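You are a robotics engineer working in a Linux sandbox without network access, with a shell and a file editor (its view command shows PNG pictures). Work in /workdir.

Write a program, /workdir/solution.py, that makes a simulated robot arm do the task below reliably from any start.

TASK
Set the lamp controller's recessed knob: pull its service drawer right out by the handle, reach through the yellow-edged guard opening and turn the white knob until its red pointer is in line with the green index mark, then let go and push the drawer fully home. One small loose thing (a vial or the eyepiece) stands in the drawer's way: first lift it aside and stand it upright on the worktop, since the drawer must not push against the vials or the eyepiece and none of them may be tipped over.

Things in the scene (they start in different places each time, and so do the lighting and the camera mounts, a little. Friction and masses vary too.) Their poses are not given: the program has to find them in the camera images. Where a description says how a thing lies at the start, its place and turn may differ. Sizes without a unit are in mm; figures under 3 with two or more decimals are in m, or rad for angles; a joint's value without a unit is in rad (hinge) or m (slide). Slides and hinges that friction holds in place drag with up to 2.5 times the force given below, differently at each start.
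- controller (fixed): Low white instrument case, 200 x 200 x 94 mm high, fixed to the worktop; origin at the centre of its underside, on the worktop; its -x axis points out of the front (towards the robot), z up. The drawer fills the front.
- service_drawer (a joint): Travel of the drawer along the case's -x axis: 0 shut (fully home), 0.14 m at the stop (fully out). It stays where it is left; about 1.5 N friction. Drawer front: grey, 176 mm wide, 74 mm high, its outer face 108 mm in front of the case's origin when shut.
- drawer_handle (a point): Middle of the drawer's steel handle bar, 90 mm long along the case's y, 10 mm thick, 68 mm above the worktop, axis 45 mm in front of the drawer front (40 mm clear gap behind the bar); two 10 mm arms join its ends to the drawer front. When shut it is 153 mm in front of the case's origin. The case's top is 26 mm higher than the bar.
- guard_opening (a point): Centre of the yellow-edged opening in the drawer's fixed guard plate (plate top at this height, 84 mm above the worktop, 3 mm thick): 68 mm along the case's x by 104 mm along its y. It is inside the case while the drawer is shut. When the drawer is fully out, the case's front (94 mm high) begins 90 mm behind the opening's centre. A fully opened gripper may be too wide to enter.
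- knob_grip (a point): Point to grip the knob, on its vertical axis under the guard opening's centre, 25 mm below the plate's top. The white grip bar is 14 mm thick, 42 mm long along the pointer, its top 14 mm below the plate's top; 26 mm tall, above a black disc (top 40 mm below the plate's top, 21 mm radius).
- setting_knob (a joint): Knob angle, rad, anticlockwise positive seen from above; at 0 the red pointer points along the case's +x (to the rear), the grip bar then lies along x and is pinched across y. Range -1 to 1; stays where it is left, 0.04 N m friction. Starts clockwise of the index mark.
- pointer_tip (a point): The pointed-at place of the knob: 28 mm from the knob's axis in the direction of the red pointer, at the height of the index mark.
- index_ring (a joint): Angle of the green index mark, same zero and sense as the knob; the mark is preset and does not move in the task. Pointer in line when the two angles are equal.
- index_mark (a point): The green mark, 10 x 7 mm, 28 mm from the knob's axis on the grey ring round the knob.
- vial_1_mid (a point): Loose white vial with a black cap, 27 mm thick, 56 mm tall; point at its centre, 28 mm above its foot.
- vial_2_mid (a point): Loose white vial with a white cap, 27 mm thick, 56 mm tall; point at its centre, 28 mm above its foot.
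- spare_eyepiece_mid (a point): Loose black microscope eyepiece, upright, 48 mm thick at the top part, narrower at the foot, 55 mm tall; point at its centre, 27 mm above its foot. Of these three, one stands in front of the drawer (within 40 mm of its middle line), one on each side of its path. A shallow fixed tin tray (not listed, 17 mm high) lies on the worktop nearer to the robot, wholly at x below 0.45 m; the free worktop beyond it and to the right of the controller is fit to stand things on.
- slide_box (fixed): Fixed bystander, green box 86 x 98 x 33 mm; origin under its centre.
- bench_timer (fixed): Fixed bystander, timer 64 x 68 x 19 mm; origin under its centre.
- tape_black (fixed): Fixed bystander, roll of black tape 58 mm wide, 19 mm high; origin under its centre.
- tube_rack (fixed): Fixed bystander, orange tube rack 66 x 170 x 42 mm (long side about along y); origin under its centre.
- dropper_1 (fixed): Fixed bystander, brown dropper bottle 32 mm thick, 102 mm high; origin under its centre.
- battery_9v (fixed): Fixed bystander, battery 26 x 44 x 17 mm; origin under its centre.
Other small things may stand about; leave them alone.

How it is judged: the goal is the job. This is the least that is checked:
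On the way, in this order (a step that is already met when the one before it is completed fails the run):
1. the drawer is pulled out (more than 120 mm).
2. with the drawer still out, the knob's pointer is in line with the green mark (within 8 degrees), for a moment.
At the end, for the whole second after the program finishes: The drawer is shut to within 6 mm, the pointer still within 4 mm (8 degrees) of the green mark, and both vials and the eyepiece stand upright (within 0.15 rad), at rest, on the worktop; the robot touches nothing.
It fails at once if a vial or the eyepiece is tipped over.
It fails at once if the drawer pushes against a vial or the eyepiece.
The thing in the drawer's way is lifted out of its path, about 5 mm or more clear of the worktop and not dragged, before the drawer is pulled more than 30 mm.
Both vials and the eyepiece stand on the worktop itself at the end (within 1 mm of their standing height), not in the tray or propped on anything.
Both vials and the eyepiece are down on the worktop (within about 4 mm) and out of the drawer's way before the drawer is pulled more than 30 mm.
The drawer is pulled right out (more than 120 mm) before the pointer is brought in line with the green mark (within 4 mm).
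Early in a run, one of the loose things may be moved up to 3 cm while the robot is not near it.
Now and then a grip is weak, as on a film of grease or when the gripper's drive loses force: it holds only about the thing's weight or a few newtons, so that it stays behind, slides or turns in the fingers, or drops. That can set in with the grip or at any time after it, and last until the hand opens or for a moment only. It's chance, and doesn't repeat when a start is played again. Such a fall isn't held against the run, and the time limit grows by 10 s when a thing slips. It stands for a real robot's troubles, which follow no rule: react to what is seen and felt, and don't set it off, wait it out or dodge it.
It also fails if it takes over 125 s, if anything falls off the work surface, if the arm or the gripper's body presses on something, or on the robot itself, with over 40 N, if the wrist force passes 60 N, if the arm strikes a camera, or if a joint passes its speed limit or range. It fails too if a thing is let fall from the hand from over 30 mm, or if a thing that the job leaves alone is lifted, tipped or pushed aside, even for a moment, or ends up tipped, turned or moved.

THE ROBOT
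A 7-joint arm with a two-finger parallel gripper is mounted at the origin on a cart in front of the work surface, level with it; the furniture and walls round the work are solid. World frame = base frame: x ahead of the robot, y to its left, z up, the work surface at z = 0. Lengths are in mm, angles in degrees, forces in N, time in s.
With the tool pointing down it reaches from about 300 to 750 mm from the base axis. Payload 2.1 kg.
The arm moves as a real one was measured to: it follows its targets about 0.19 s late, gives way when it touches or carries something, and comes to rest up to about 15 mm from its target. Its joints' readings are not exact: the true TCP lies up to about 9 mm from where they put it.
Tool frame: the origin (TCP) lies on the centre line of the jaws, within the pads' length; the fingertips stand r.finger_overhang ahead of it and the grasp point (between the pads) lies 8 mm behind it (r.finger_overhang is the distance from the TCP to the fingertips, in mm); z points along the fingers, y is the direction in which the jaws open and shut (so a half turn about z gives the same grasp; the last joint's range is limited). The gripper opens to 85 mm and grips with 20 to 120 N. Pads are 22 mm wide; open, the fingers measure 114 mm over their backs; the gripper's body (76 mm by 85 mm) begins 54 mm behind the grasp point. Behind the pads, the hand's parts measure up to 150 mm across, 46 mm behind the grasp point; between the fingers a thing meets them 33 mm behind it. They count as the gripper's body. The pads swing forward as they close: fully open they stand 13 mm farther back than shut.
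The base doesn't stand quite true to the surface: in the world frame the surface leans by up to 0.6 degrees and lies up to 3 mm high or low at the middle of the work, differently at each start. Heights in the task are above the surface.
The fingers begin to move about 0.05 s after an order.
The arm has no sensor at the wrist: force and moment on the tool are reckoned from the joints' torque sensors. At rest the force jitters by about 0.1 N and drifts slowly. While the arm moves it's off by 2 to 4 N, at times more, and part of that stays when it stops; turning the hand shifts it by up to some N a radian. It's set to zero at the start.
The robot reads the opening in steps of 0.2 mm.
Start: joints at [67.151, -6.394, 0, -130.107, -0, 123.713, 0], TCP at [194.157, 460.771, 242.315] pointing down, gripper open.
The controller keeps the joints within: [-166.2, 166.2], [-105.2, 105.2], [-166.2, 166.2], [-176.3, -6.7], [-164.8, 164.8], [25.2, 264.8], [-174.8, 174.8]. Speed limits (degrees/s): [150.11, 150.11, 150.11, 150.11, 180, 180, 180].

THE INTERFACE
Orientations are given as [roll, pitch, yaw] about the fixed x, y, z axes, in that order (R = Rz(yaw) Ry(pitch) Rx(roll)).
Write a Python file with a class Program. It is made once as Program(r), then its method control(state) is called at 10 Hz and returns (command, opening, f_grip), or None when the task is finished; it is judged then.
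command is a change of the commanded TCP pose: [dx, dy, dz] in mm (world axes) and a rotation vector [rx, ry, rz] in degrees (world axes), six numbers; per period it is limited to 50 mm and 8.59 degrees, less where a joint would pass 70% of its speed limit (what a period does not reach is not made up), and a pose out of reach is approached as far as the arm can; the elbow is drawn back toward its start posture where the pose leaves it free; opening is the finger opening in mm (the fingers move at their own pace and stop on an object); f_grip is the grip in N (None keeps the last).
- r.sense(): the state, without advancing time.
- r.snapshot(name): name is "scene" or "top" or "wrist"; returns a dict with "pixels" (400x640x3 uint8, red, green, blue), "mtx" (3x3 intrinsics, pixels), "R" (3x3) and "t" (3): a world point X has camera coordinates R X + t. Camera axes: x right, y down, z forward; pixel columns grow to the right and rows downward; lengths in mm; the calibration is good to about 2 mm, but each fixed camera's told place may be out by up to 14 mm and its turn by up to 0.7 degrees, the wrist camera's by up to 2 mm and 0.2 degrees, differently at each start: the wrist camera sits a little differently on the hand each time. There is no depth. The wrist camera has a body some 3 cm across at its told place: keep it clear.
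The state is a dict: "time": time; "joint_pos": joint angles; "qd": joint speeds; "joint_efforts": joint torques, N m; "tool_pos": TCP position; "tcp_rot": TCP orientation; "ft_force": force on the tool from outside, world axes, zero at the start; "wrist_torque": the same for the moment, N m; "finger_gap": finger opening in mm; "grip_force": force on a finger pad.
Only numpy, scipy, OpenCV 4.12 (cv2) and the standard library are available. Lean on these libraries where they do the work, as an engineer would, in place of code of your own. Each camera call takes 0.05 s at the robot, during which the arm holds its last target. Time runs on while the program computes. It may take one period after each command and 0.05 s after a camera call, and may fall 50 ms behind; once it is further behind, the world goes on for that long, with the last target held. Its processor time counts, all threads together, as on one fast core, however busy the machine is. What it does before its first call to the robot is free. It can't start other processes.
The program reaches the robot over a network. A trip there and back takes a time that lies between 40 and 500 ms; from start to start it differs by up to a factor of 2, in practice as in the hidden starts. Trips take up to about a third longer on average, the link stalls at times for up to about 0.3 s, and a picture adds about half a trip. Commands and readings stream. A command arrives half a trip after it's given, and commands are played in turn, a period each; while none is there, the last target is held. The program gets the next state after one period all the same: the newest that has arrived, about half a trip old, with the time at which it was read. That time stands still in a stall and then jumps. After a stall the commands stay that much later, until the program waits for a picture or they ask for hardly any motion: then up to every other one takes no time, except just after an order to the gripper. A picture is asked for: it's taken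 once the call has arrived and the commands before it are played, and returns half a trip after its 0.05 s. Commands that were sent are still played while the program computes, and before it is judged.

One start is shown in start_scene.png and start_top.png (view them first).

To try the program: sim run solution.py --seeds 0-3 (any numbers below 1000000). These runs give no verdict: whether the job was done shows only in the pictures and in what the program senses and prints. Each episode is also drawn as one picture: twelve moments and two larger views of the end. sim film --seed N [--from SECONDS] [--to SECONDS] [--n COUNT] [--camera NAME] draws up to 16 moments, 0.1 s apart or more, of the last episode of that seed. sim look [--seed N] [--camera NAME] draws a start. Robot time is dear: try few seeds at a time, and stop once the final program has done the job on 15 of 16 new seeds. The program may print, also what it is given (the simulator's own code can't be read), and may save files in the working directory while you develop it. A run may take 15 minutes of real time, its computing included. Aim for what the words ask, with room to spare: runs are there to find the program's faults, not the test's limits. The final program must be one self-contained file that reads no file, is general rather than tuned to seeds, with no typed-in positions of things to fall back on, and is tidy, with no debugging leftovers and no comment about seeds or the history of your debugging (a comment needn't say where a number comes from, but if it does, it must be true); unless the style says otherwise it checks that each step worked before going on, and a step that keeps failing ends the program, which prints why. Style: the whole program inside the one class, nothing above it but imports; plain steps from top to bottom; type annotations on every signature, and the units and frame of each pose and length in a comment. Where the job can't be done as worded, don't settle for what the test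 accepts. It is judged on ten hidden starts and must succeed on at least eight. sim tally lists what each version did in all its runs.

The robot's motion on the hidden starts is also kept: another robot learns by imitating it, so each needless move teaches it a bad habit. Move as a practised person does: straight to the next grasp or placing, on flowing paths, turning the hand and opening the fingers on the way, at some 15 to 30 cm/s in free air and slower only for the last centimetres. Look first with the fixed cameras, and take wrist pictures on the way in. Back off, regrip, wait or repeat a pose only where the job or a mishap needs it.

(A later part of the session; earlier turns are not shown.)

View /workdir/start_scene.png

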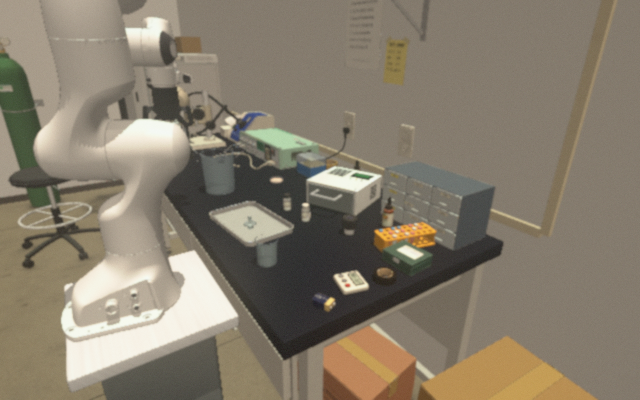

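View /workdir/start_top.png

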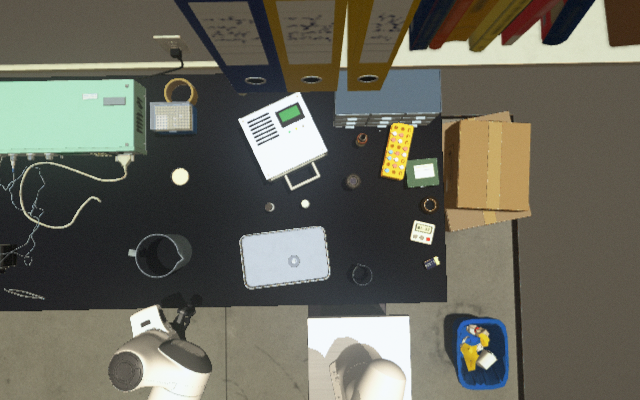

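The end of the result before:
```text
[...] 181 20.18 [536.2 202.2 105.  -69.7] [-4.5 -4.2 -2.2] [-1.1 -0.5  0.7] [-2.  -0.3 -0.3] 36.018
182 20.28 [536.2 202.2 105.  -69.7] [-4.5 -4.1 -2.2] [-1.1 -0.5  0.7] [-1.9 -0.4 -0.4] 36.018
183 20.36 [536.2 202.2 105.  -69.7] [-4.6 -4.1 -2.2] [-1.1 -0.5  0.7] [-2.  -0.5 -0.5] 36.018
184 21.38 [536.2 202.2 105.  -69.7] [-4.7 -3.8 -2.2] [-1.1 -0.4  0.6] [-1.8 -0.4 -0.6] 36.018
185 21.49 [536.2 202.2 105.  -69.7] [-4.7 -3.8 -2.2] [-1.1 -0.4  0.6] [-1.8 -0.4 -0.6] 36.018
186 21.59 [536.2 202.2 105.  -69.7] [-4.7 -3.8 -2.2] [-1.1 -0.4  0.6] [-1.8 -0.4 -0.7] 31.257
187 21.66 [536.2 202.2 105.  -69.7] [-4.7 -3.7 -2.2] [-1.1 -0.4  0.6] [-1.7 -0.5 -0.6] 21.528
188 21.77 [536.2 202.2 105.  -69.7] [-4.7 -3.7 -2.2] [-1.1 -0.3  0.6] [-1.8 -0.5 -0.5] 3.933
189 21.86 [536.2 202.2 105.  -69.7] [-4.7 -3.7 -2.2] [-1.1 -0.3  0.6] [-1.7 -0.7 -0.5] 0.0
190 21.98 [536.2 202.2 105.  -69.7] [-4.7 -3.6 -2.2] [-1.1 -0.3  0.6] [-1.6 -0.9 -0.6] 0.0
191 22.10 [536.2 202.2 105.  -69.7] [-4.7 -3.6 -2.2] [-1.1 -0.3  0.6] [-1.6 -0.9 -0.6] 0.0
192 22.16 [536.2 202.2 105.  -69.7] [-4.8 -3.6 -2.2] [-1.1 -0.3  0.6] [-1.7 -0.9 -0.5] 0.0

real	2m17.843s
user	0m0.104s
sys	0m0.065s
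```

View /workdir/d/w0.png

View /workdir/d/w1.png

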